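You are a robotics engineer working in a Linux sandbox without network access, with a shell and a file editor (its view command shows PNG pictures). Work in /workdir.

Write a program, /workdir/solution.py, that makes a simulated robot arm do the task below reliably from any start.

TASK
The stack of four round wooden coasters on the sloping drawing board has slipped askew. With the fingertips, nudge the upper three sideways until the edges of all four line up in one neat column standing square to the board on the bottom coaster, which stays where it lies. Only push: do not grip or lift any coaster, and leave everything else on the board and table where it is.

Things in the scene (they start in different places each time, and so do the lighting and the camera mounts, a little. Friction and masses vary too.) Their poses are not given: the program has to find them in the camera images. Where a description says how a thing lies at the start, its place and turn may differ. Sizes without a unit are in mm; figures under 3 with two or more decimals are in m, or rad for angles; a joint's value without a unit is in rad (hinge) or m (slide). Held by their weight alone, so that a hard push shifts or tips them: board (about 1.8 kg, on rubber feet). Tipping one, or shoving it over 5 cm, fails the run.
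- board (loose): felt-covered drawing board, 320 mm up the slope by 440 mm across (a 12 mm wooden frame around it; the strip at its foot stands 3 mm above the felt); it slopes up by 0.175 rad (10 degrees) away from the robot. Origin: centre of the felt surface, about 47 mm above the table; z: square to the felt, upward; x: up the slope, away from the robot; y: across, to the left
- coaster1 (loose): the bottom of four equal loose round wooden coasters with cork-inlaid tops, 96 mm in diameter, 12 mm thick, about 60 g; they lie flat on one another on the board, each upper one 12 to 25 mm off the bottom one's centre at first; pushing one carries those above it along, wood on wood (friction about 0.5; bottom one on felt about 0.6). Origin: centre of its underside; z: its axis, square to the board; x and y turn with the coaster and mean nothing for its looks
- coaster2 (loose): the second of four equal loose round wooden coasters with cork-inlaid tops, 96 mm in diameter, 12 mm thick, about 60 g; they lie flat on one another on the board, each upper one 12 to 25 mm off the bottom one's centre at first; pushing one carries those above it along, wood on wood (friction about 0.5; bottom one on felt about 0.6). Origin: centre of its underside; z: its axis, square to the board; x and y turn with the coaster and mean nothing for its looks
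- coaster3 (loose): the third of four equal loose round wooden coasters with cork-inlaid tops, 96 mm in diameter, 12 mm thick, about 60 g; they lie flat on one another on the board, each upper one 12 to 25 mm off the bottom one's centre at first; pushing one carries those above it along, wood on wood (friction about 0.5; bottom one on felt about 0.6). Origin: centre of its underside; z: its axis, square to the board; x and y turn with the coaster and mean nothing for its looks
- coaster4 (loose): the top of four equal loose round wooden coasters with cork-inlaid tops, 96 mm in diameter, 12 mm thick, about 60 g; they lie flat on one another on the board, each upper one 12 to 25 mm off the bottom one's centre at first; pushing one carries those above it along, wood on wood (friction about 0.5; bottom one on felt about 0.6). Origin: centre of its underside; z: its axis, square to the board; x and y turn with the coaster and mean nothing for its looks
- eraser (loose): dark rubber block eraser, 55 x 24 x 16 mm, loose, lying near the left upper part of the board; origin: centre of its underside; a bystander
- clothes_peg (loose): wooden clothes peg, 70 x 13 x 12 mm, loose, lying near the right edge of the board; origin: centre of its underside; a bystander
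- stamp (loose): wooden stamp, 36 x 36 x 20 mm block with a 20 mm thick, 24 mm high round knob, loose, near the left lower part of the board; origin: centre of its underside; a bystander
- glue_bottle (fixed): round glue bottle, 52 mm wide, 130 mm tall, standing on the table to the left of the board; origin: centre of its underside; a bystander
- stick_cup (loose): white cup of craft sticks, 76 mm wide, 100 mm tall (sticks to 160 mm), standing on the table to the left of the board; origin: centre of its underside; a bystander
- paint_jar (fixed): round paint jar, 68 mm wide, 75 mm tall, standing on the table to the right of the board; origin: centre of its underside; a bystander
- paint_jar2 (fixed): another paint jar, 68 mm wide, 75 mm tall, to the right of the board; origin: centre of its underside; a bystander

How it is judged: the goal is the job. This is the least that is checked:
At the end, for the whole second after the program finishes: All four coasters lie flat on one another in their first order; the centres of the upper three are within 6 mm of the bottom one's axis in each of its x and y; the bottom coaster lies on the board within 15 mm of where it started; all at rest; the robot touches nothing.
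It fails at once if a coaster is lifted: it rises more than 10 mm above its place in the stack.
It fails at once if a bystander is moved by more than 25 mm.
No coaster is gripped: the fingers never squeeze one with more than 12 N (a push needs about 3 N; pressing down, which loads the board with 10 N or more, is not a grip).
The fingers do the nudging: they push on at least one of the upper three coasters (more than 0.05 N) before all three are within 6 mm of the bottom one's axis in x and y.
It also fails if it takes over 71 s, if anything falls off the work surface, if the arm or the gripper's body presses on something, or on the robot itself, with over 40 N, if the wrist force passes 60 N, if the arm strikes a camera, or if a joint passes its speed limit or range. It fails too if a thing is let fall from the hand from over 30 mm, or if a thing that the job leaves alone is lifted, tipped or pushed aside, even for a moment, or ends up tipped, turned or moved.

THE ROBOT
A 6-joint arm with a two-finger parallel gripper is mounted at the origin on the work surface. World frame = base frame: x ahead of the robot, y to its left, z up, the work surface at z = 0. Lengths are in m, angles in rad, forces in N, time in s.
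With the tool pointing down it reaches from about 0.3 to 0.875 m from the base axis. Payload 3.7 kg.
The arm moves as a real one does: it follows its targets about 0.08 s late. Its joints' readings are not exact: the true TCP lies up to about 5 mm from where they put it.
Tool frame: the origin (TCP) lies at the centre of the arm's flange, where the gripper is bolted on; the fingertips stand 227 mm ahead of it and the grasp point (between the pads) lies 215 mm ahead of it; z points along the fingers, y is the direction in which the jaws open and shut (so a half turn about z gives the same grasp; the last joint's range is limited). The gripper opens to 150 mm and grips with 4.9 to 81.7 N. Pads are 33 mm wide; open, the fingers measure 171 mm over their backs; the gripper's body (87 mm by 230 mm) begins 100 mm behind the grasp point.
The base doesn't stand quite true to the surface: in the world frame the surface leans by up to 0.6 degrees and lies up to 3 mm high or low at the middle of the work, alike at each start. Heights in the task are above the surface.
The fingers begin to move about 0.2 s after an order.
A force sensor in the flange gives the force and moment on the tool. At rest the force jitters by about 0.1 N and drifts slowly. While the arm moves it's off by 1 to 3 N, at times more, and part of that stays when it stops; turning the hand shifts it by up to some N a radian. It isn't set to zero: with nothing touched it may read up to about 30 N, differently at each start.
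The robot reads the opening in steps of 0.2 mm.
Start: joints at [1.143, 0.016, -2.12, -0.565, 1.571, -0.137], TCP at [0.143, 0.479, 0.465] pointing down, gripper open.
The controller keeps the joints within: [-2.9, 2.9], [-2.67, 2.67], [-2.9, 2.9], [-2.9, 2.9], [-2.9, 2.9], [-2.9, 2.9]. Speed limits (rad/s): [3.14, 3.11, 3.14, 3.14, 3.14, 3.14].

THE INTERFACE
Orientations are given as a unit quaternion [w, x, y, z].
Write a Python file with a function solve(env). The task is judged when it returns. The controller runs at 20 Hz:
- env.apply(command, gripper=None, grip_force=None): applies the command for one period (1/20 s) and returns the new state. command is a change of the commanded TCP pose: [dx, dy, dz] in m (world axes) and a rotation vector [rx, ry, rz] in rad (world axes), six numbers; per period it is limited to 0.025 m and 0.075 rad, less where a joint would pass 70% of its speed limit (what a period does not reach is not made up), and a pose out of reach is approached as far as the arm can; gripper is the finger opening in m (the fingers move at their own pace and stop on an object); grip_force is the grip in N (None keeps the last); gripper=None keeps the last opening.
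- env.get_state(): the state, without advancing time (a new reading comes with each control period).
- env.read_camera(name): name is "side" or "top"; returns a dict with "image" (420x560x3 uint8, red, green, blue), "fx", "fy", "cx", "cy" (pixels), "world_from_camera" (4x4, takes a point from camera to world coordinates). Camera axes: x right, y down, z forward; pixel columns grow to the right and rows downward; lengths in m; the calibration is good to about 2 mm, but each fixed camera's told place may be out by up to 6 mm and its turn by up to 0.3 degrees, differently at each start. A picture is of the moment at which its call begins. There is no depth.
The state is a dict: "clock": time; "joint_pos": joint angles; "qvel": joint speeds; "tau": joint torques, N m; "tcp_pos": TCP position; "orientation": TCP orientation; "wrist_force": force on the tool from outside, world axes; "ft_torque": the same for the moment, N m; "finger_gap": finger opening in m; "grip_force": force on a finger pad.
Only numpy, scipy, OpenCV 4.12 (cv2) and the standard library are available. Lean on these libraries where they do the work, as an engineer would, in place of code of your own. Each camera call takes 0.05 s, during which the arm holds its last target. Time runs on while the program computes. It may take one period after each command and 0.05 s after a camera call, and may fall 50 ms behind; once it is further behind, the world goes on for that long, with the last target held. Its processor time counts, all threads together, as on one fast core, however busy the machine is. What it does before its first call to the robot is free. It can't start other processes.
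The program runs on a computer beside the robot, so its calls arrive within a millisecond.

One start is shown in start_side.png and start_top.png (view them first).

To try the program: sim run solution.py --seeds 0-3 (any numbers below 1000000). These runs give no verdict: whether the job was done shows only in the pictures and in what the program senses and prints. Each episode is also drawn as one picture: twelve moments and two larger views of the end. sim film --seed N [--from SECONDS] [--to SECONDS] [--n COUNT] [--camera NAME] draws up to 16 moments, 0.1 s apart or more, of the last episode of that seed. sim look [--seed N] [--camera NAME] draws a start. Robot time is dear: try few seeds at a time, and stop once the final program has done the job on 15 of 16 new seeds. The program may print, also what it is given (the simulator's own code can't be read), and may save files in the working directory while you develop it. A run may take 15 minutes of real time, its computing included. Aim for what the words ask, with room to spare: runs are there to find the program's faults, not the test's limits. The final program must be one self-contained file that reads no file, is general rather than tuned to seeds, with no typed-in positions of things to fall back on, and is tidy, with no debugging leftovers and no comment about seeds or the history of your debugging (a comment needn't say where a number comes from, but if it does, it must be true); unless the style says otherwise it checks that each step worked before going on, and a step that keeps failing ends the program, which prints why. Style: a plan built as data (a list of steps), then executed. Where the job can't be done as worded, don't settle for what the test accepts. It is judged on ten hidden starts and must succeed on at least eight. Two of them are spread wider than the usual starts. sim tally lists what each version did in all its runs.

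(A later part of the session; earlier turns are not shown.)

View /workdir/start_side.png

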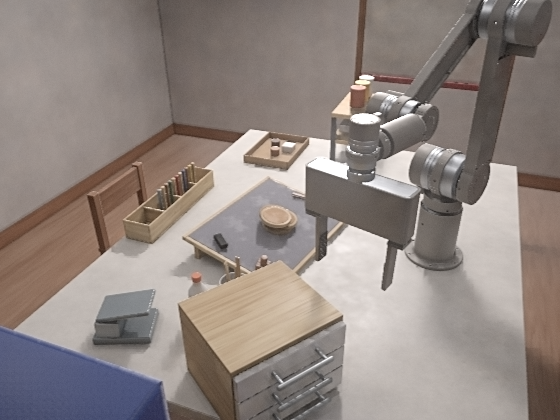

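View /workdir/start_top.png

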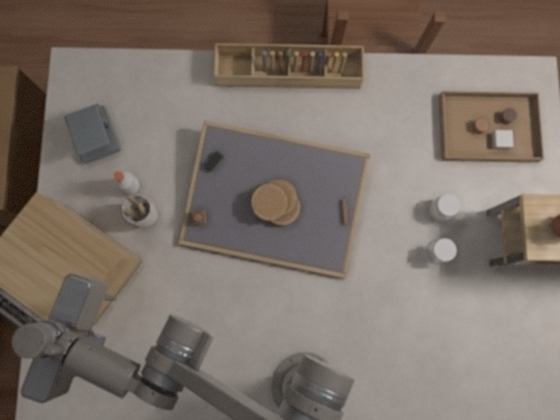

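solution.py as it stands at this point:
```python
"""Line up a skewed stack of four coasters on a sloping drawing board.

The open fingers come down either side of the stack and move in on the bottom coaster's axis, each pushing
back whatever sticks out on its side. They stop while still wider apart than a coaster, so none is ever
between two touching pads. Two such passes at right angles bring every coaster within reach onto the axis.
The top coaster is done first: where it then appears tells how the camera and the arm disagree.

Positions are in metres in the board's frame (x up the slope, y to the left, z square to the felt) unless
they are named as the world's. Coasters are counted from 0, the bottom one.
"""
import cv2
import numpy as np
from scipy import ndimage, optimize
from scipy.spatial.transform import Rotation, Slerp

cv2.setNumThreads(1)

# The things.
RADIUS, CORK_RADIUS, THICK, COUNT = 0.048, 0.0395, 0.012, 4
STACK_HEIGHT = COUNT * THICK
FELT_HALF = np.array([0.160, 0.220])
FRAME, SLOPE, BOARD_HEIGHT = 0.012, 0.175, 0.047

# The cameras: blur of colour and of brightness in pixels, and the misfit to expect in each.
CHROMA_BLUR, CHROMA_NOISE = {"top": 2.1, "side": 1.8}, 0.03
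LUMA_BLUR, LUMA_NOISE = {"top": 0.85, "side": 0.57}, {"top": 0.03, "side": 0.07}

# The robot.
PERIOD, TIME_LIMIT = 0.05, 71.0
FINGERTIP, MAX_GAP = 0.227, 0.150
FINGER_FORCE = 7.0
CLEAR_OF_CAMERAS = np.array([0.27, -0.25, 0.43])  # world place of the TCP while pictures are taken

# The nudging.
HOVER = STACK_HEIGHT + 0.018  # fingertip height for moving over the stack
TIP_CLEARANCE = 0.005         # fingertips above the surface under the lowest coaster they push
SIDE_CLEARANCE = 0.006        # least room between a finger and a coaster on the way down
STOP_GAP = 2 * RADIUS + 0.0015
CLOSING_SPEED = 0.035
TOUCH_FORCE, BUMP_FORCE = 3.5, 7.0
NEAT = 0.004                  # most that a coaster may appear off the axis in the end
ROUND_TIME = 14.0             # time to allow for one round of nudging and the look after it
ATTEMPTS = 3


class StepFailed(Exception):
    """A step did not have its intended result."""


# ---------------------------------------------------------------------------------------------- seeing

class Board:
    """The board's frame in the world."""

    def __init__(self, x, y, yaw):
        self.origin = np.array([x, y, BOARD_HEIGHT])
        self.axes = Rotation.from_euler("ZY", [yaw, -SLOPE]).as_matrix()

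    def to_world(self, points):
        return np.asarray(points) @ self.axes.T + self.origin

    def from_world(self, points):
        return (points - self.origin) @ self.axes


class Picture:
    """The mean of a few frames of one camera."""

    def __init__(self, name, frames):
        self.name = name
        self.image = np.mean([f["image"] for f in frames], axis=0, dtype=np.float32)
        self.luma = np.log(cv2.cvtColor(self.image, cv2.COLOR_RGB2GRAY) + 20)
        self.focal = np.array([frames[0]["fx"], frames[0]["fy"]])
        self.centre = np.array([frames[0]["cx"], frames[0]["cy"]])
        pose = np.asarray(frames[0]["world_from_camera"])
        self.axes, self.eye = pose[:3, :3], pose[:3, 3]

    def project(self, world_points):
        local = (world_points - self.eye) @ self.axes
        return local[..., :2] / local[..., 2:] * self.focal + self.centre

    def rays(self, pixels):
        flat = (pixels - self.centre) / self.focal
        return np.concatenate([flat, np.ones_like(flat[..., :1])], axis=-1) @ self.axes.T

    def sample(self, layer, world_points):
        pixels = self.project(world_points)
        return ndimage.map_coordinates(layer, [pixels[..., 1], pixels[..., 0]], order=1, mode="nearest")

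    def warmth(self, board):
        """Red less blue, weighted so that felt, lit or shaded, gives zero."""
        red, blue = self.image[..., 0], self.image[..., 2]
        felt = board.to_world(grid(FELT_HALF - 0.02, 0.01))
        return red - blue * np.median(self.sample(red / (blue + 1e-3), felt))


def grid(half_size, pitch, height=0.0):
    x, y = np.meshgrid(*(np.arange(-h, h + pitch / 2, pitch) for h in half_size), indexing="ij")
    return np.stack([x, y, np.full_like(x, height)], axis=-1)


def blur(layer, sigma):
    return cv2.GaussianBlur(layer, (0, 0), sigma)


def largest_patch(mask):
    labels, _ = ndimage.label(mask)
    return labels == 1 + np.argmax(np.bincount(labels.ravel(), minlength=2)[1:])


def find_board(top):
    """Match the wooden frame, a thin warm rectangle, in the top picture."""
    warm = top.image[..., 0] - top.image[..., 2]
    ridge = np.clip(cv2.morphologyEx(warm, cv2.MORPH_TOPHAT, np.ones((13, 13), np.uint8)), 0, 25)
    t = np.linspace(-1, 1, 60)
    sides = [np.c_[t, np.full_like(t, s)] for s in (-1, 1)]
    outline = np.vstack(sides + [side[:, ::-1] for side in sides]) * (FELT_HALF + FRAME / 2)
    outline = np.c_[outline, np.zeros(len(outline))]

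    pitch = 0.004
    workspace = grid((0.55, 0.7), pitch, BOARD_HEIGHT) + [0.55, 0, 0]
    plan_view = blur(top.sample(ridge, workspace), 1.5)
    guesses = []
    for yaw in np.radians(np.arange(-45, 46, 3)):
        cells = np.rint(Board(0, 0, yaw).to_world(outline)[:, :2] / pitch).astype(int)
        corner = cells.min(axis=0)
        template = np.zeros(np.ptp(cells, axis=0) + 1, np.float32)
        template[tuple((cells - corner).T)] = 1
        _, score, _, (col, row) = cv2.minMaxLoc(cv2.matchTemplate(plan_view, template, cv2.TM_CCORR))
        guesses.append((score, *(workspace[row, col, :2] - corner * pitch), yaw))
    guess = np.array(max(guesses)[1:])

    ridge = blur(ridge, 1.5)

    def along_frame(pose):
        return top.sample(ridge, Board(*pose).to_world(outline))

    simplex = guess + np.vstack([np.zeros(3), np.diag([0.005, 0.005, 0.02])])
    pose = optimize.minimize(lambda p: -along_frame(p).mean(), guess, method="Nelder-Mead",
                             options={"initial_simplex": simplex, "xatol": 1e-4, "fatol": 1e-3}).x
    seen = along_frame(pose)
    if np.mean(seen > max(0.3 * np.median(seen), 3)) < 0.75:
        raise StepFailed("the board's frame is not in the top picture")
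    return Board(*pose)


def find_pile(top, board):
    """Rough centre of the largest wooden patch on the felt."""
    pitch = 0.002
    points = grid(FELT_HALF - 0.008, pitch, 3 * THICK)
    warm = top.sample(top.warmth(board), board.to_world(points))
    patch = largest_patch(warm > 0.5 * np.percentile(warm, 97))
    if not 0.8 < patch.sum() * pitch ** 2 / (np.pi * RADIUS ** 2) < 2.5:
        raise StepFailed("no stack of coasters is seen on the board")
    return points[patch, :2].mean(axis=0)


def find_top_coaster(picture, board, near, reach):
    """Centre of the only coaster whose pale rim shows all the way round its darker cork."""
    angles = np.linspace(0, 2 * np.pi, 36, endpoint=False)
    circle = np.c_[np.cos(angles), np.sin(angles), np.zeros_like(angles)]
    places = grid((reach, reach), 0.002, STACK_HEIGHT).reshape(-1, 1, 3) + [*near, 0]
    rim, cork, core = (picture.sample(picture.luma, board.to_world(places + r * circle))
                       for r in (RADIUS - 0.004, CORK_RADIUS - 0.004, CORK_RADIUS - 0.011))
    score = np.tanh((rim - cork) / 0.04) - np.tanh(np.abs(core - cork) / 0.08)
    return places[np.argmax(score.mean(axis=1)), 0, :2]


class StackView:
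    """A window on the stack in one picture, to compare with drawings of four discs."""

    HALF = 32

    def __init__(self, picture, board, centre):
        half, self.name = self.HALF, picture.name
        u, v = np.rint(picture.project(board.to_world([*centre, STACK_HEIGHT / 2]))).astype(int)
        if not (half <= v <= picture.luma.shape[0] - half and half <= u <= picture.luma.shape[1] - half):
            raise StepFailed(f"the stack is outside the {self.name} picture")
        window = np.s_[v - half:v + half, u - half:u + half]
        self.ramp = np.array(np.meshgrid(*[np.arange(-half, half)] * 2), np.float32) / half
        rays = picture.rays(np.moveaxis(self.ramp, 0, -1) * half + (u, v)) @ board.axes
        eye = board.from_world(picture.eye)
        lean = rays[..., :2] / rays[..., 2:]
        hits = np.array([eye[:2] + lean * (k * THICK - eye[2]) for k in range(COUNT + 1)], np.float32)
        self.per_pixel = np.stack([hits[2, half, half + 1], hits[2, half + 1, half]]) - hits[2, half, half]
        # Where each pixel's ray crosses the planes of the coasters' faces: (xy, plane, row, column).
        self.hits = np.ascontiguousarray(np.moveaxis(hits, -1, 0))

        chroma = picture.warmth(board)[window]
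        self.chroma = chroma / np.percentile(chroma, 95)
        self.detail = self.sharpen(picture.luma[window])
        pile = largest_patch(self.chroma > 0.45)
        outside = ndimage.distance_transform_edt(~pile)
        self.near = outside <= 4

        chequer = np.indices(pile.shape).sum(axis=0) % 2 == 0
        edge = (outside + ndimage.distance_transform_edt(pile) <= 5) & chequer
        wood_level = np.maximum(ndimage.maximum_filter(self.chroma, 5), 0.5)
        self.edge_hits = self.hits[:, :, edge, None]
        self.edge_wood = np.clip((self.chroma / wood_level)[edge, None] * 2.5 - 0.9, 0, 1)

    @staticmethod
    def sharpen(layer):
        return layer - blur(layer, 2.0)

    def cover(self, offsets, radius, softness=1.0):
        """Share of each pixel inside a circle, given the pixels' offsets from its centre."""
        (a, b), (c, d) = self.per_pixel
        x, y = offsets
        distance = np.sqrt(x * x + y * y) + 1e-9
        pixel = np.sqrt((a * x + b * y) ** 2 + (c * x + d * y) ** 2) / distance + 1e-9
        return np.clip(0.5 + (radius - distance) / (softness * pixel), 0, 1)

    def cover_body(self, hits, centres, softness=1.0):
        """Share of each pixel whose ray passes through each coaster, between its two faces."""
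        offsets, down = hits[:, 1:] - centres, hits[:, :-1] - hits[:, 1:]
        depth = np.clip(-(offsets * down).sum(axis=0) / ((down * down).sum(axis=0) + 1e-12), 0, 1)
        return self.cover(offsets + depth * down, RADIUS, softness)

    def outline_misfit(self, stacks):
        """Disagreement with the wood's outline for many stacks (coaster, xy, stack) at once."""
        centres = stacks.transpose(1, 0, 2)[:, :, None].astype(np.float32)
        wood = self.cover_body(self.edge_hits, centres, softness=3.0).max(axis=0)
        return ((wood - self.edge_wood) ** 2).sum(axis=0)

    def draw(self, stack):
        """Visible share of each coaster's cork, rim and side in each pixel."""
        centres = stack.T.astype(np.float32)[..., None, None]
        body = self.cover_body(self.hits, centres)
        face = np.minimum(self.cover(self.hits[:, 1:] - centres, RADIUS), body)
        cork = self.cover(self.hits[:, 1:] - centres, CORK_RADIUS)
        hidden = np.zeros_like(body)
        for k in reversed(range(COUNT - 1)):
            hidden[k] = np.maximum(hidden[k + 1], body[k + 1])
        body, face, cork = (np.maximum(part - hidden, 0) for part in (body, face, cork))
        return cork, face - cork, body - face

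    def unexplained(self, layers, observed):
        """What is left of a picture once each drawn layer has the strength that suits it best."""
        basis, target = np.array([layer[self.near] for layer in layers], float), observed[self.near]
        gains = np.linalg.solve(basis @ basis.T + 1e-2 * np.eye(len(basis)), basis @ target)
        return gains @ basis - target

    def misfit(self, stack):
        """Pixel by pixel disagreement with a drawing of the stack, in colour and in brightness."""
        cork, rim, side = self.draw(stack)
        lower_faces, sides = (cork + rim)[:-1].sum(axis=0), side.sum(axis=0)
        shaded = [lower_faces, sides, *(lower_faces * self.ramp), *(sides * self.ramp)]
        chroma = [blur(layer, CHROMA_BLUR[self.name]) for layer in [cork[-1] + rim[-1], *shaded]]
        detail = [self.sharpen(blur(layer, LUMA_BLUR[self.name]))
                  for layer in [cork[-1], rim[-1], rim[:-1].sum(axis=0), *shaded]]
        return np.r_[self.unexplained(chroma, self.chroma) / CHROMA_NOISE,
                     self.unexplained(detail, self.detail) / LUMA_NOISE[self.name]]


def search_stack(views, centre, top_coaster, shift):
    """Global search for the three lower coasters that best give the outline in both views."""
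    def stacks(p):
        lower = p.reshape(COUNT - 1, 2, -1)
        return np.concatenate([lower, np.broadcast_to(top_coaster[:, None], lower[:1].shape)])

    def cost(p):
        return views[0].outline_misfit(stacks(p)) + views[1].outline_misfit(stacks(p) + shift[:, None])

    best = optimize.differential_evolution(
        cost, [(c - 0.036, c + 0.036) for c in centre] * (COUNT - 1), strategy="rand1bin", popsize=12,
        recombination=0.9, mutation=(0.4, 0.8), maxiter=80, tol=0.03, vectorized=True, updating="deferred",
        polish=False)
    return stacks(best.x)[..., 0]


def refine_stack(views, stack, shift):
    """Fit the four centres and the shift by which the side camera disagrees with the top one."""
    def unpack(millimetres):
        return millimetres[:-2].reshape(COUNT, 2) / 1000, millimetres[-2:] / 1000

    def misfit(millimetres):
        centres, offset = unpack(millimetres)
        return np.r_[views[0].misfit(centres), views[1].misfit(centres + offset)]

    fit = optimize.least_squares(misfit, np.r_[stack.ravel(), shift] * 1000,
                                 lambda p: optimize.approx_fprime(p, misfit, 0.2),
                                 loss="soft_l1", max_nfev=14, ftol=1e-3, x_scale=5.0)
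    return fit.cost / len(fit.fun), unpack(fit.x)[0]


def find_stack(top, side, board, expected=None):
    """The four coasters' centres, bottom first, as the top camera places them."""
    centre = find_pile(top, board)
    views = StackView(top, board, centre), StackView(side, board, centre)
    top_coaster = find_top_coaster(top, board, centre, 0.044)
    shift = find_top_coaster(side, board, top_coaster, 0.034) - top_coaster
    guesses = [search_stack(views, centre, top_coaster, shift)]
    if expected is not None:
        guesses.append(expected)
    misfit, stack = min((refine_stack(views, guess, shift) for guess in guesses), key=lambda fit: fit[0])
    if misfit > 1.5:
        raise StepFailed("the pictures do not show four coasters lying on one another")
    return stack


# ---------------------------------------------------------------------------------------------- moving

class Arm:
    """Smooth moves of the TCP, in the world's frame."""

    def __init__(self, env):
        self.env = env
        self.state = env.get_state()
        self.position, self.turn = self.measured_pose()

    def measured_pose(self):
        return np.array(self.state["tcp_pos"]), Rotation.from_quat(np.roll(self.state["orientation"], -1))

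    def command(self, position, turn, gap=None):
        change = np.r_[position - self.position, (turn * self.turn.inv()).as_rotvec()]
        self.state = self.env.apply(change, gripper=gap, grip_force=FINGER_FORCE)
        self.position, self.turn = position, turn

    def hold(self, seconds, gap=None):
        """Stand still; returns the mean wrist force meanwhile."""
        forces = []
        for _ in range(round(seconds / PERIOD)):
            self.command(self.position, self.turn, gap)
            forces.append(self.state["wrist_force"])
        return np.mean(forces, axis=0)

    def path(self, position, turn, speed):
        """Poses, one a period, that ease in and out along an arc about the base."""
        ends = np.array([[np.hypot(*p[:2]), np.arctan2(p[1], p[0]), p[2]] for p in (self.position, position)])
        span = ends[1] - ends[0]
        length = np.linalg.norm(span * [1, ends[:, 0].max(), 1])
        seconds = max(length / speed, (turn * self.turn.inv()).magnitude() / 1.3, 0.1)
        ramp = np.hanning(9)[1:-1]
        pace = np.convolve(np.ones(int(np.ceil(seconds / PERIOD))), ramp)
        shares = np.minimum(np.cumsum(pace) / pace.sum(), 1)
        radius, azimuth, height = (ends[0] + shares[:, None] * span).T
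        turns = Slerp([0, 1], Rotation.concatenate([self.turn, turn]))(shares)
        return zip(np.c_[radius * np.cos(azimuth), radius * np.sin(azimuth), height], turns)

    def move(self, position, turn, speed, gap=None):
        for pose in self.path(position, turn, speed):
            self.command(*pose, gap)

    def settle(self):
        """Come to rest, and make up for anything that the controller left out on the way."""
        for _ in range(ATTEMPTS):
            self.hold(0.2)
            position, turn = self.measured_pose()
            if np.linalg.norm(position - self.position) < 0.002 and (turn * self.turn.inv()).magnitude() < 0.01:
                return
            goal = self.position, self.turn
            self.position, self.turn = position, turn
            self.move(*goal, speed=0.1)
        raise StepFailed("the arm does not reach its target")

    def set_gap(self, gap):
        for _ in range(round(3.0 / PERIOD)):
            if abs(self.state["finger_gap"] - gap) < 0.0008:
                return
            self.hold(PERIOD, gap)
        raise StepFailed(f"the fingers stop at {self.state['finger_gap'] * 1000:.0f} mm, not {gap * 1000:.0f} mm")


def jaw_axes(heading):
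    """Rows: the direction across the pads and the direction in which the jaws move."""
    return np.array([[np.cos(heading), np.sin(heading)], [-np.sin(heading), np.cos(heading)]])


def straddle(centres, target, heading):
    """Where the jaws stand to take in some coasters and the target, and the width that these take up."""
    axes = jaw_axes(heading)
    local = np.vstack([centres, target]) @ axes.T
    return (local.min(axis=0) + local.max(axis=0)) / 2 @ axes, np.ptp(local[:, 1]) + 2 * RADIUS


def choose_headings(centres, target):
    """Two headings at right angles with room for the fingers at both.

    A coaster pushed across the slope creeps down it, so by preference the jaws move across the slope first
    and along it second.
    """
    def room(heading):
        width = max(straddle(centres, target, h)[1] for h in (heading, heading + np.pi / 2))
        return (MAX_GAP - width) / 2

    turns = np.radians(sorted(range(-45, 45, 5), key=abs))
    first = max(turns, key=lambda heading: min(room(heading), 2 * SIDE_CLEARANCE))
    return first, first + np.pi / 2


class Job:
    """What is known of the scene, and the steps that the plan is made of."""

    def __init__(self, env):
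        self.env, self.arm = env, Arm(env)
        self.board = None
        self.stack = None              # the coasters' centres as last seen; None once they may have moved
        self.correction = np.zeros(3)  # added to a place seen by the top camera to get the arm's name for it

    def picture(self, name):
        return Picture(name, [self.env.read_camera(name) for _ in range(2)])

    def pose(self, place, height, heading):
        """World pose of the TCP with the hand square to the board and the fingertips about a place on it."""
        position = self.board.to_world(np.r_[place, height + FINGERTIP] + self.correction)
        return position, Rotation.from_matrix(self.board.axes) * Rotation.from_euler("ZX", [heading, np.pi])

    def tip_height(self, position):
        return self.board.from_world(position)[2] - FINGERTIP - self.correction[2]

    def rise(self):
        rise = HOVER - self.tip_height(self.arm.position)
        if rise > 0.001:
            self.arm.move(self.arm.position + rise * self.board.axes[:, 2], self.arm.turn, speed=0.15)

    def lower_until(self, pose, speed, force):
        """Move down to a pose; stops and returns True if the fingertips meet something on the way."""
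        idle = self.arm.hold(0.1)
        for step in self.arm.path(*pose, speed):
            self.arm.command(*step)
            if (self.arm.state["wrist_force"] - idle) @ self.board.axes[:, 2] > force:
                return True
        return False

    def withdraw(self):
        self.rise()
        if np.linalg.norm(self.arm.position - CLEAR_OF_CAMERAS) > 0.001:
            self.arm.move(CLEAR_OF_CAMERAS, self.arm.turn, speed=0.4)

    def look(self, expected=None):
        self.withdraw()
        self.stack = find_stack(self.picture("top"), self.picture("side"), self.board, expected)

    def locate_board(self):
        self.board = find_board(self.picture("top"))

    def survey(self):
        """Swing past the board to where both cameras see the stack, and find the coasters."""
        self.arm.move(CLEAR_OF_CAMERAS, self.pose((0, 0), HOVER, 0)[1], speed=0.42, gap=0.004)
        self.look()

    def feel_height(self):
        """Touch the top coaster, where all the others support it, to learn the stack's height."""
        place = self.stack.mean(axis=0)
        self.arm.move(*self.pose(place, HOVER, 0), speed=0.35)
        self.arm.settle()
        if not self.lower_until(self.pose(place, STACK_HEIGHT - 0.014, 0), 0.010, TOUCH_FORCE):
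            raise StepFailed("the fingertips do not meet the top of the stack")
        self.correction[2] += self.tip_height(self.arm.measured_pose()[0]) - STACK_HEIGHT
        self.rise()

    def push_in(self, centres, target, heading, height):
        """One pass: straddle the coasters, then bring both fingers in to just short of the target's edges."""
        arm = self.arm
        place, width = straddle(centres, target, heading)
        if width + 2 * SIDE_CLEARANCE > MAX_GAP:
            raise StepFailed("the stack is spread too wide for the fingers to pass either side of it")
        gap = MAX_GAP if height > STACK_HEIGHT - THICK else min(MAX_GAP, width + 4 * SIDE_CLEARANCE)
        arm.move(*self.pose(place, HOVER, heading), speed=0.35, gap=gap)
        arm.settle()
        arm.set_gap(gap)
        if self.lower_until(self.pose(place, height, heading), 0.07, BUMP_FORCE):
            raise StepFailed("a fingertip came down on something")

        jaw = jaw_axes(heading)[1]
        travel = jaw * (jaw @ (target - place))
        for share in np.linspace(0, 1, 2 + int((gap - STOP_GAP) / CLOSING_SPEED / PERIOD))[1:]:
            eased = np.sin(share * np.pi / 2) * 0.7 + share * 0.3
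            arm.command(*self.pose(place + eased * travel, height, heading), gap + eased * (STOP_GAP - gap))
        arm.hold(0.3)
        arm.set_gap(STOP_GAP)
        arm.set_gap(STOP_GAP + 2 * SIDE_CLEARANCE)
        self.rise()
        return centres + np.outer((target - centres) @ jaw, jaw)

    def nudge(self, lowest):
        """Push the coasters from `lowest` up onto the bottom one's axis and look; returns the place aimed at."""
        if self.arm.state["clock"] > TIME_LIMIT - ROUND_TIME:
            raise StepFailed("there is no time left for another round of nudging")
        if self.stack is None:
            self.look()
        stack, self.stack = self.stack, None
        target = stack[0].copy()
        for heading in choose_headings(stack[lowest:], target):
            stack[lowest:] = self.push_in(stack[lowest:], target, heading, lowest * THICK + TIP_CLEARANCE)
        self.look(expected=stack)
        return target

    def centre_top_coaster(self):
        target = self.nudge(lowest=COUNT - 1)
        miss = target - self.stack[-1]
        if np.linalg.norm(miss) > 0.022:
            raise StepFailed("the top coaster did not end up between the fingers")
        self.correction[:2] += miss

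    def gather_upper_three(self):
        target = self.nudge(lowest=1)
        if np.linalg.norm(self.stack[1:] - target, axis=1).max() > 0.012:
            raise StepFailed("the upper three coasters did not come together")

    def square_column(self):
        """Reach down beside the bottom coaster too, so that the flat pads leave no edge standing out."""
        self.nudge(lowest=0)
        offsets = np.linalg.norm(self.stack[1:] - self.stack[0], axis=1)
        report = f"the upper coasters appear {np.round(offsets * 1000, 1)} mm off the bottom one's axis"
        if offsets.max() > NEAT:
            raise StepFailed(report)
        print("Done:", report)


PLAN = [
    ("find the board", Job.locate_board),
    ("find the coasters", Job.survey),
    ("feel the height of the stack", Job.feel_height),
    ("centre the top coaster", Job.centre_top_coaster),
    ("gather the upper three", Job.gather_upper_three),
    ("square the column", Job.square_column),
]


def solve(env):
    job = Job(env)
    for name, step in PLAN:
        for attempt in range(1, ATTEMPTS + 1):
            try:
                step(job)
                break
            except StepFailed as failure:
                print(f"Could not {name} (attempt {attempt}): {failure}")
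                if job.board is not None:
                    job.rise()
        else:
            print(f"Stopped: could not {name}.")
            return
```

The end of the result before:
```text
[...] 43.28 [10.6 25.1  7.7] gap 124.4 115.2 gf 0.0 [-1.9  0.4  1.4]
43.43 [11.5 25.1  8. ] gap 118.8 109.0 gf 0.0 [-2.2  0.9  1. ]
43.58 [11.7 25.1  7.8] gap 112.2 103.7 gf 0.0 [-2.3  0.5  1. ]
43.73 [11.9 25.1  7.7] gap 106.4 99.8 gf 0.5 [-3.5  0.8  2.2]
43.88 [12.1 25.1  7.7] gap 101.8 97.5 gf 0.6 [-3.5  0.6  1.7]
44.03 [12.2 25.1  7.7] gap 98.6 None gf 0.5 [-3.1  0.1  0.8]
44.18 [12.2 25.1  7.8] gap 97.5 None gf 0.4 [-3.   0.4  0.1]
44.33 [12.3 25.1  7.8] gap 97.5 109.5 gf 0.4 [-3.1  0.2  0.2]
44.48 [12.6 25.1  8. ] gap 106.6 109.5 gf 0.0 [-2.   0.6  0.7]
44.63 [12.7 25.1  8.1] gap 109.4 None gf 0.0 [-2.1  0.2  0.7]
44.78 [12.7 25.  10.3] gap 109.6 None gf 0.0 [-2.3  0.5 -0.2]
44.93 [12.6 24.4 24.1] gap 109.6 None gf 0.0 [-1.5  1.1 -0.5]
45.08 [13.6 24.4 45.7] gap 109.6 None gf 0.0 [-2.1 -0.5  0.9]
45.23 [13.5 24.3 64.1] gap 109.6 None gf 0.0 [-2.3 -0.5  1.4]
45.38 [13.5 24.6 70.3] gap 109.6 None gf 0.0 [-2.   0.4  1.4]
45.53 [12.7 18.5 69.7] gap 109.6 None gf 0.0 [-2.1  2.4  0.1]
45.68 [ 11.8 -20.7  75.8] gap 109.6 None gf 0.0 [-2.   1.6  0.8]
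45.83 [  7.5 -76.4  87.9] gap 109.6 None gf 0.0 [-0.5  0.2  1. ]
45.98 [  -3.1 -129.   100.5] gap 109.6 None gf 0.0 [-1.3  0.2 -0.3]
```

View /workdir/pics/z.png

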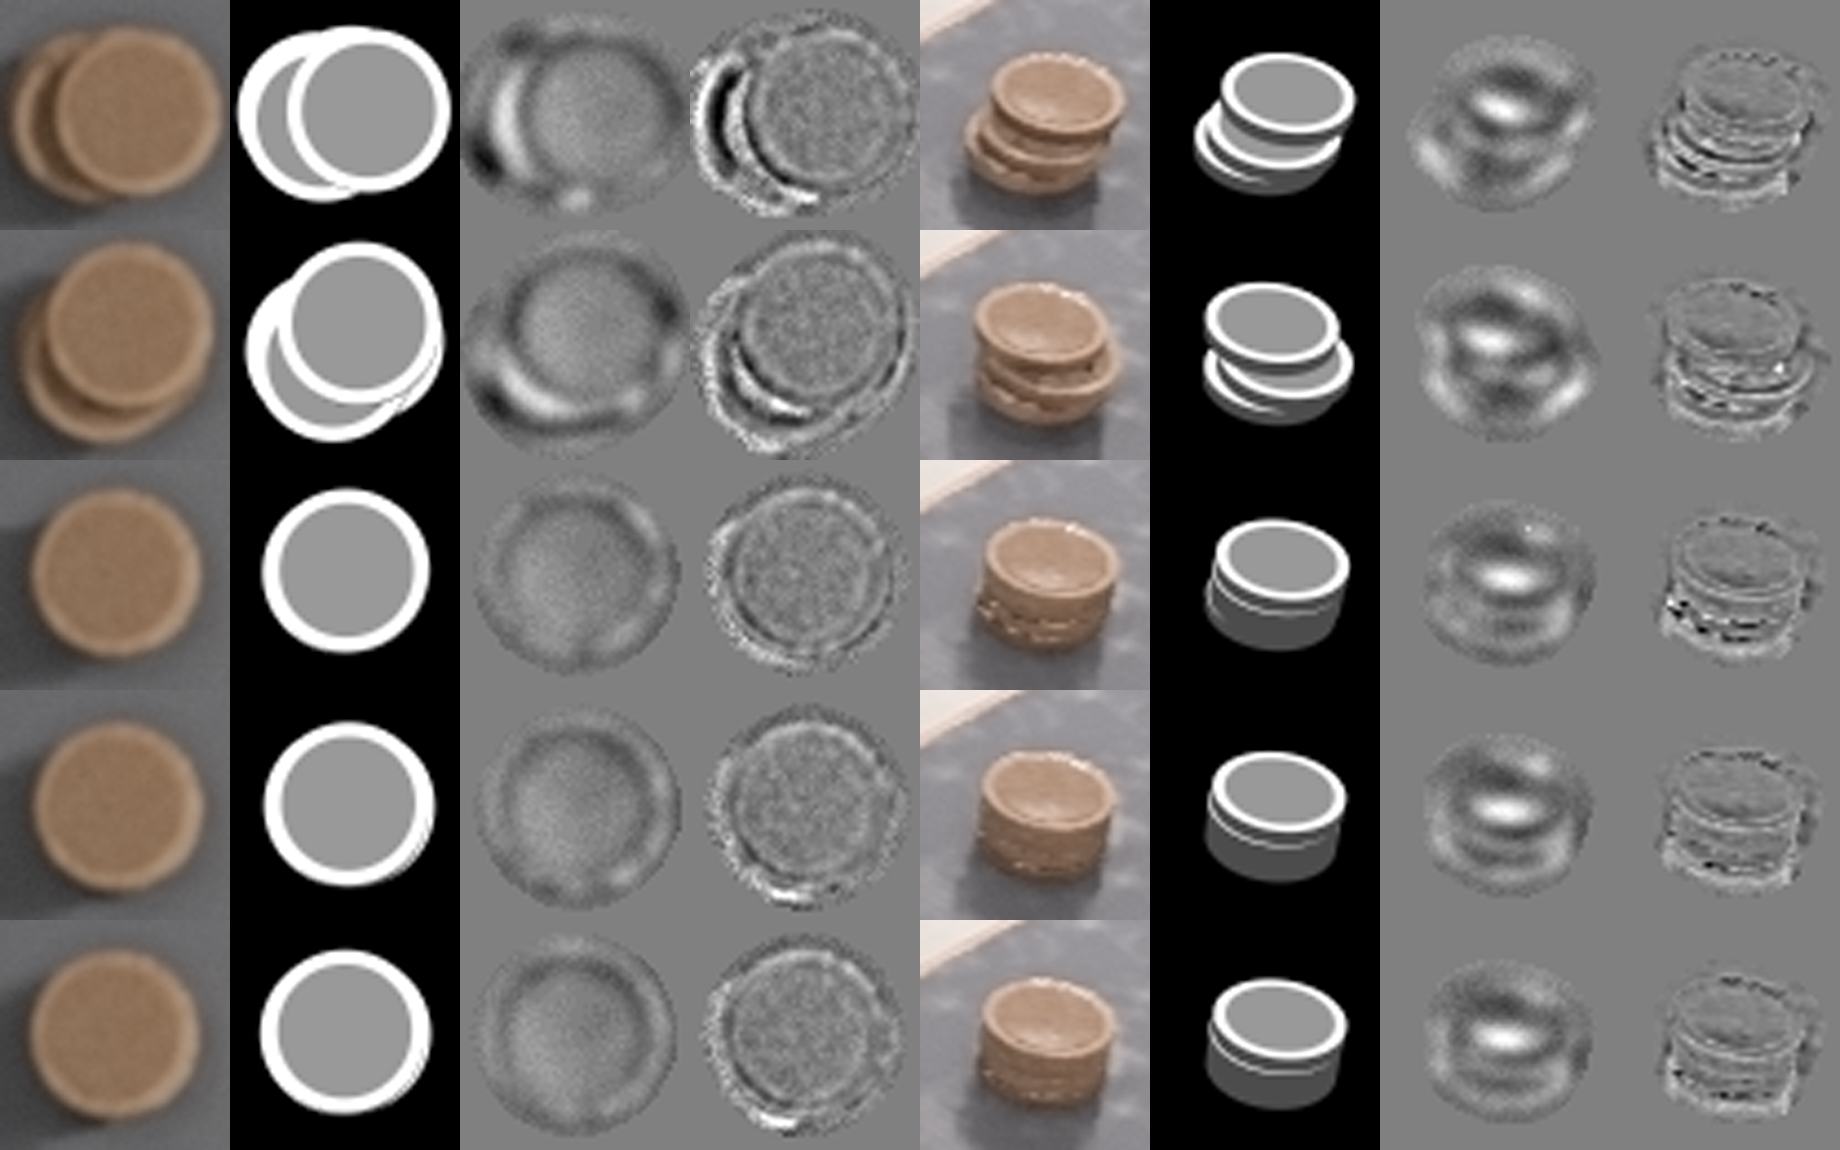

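```bash
cd /workdir; python3 - <<'E'
s=open('solution.py').read()
s=s.replace("TOUCH_FORCE, BUMP_FORCE = 3.5, 7.0","PAD_TOUCH, WRIST_TOUCH = 0.5, 7.0  # forces that mean contact on the way down")
s=s.replace("def lower_until(self, pose, speed, force):","def lower_until_touch(self, pose, speed):")
s=s.replace('''            if (self.arm.state["wrist_force"] - idle) @ self.board.axes[:, 2] > force:
''','''            state = self.arm.state
            if state["grip_force"] > PAD_TOUCH or (state["wrist_force"] - idle) @ self.board.axes[:, 2] > WRIST_TOUCH:
''')
s=s.replace("self.lower_until(self.pose(place, STACK_HEIGHT - 0.014, 0), 0.010, TOUCH_FORCE)","self.lower_until_touch(self.pose(place, STACK_HEIGHT - 0.014, 0), speed=0.010)")
s=s.replace("self.lower_until(self.pose(place, height, heading), 0.07, BUMP_FORCE)","self.lower_until_touch(self.pose(place, height, heading), speed=0.07)")
open('solution.py','w').write(s)
E
(cat solution.py wrap.py; echo "NEAT=0.01") > dev.py; sim run dev.py --seeds 1-5
```

```text
seed 1: ran (33.81 s, 1.76 s of it while the program computed)
  peaks (forces smoothed over 0.04 s; joint_speed as a share of its limit): {'wrist_N': 8.84, 'joint_speed': 0.61}
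  printed:
    t=3.0->4.1 bottom [ -8.7 -13.2] rel [ 10.3 -12.7   9.2  26.3 -17.9  15.6] top [-26.6   2.4] corr [0. 0. 0.]
    t=20.0->20.9 bottom [-7.6 -7.9] rel [  9.2 -18.1   7.6  21.7  -2.2   4.6] top [-9.9 -3.3] corr [0.  0.  1.1]
    Could not gather the upper three (attempt 1): a fingertip came down on something
    Could not gather the upper three (attempt 2): no stack of coasters is seen on the board
    Could not gather the upper three (attempt 3): no stack of coasters is seen on the board
    Stopped: could not gather the upper three.
    log 1
seed 2: ran (47.85 s, 3.3 s of it while the program computed)
  peaks (forces smoothed over 0.04 s; joint_speed as a share of its limit): {'wrist_N': 8.44, 'joint_speed': 0.62}
  printed:
    t=3.0->3.9 bottom [ 5.  16.6] rel [-15.5  -9.2   7.4 -18.4  12.4  -0. ] top [17.4 16.6] corr [0. 0. 0.]
    t=19.2->20.2 bottom [ 5.2 16.8] rel [-15.5  -9.5   7.3 -18.6  11.3   0.5] top [16.5 17.3] corr [0.  0.  2.1]
    t=32.7->33.6 bottom [ 4.5 14.4] rel [ 2.   0.4 -1.4  4.5 -1.   4.2] top [ 3.5 18.6] corr [-11.5  -0.7   2.1]
    t=45.5->46.5 bottom [ 4.7 12.4] rel [ 0.2  2.4 -3.   4.7 -3.3  2.5] top [ 1.4 14.9] corr [-11.5  -0.7   2.1]
    Done: the upper coasters appear [2.4 5.6 4.2] mm off the bottom one's axis
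    log 4
seed 3: ran (47.55 s, 2.95 s of it while the program computed)
  peaks (forces smoothed over 0.04 s; joint_speed as a share of its limit): {'wrist_N': 13.43, 'joint_speed': 0.6}
  printed:
    t=2.9->3.6 bottom [-16.7  -6. ] rel [-19.3 -10.1  16.9  -7.9  13.1  16.7] top [-3.6 10.7] corr [0. 0. 0.]
    t=18.9->19.8 bottom [-16.3  -5.1] rel [-19.3 -11.1  16.6  -8.4   2.   -7. ] top [-14.3 -12.1] corr [0.  0.  0.7]
    t=32.6->33.5 bottom [-17.5  -5.4] rel [ 1.8 -5.4 -2.7 -7.2 -2.2 -3.6] top [-19.7  -9. ] corr [-2.4  6.1  0.7]
    t=45.1->46.2 bottom [-17.   -6.6] rel [-2.4  0.5  0.2 -2.1 -1.4 -2.3] top [-18.4  -8.9] corr [-2.4  6.1  0.7]
    Done: the upper coasters appear [2.5 2.1 2.7] mm off the bottom one's axis
    log 2
seed 4: ran (48.1 s, 2.85 s of it while the program computed)
  peaks (forces smoothed over 0.04 s; joint_speed as a share of its limit): {'wrist_N': 10.51, 'joint_speed': 0.61}
  printed:
    t=3.0->3.9 bottom [ 6.1 -8.1] rel [ -9.8 -19.3  16.5  -8.9  12.7   6.3] top [18.8 -1.8] corr [0. 0. 0.]
    t=19.6->20.5 bottom [ 5.7 -8.2] rel [ -9.6 -19.6  16.9  -8.3  -1.2  -3.7] top [  4.5 -11.8] corr [ 0.   0.  -0.2]
    t=33.1->34.0 bottom [  7.1 -11.5] rel [-1.7  3.5 -1.9  5.4 -1.9  3.3] top [ 5.2 -8.2] corr [ 1.6  3.7 -0.2]
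    t=45.9->46.8 bottom [  8.8 -15.6] rel [-2.8  5.1 -2.8  6.4 -2.7  4.3] top [  6.1 -11.3] corr [ 1.6  3.7 -0.2]
    Done: the upper coasters appear [5.8 7.  5.1] mm off the bottom one's axis
    log 3
seed 5: ran (47.79 s, 2.24 s of it while the program computed)
  peaks (forces smoothed over 0.04 s; joint_speed as a share of its limit): {'wrist_N': 9.24, 'joint_speed': 0.62}
  printed:
    t=2.9->3.7 bottom [-13.7  -6.3] rel [-13.6 -16.8   3.2 -22.2  11.5   2.6] top [-2.2 -3.7] corr [0. 0. 0.]
    t=19.6->20.4 bottom [-15.2  -7.2] rel [-12.4 -16.3   4.9 -21.7   3.9   0.1] top [-11.3  -7.1] corr [0.  0.  1.2]
    t=33.0->33.5 bottom [-16.5 -12. ] rel [-1.3  4.4  1.8  5.1 -0.1  4.6] top [-16.6  -7.4] corr [-2.4  0.8  1.2]
    t=45.7->46.5 bottom [-17.1 -14.3] rel [-0.2  5.3  0.5  3.5 -1.1  2.3] top [-18.2 -12.1] corr [-2.4  0.8  1.2]
    Done: the upper coasters appear [5.3 3.5 2.5] mm off the bottom one's axis
    log 5
seed 1 drawn, picture: /workdir/pics/film_14_1.png
seed 2 drawn, picture: /workdir/pics/film_14_2.png
seed 3 drawn, picture: /workdir/pics/film_14_3.png
seed 4 drawn, picture: /workdir/pics/film_14_4.png
seed 5 drawn, picture: /workdir/pics/film_14_5.png
5 run
```

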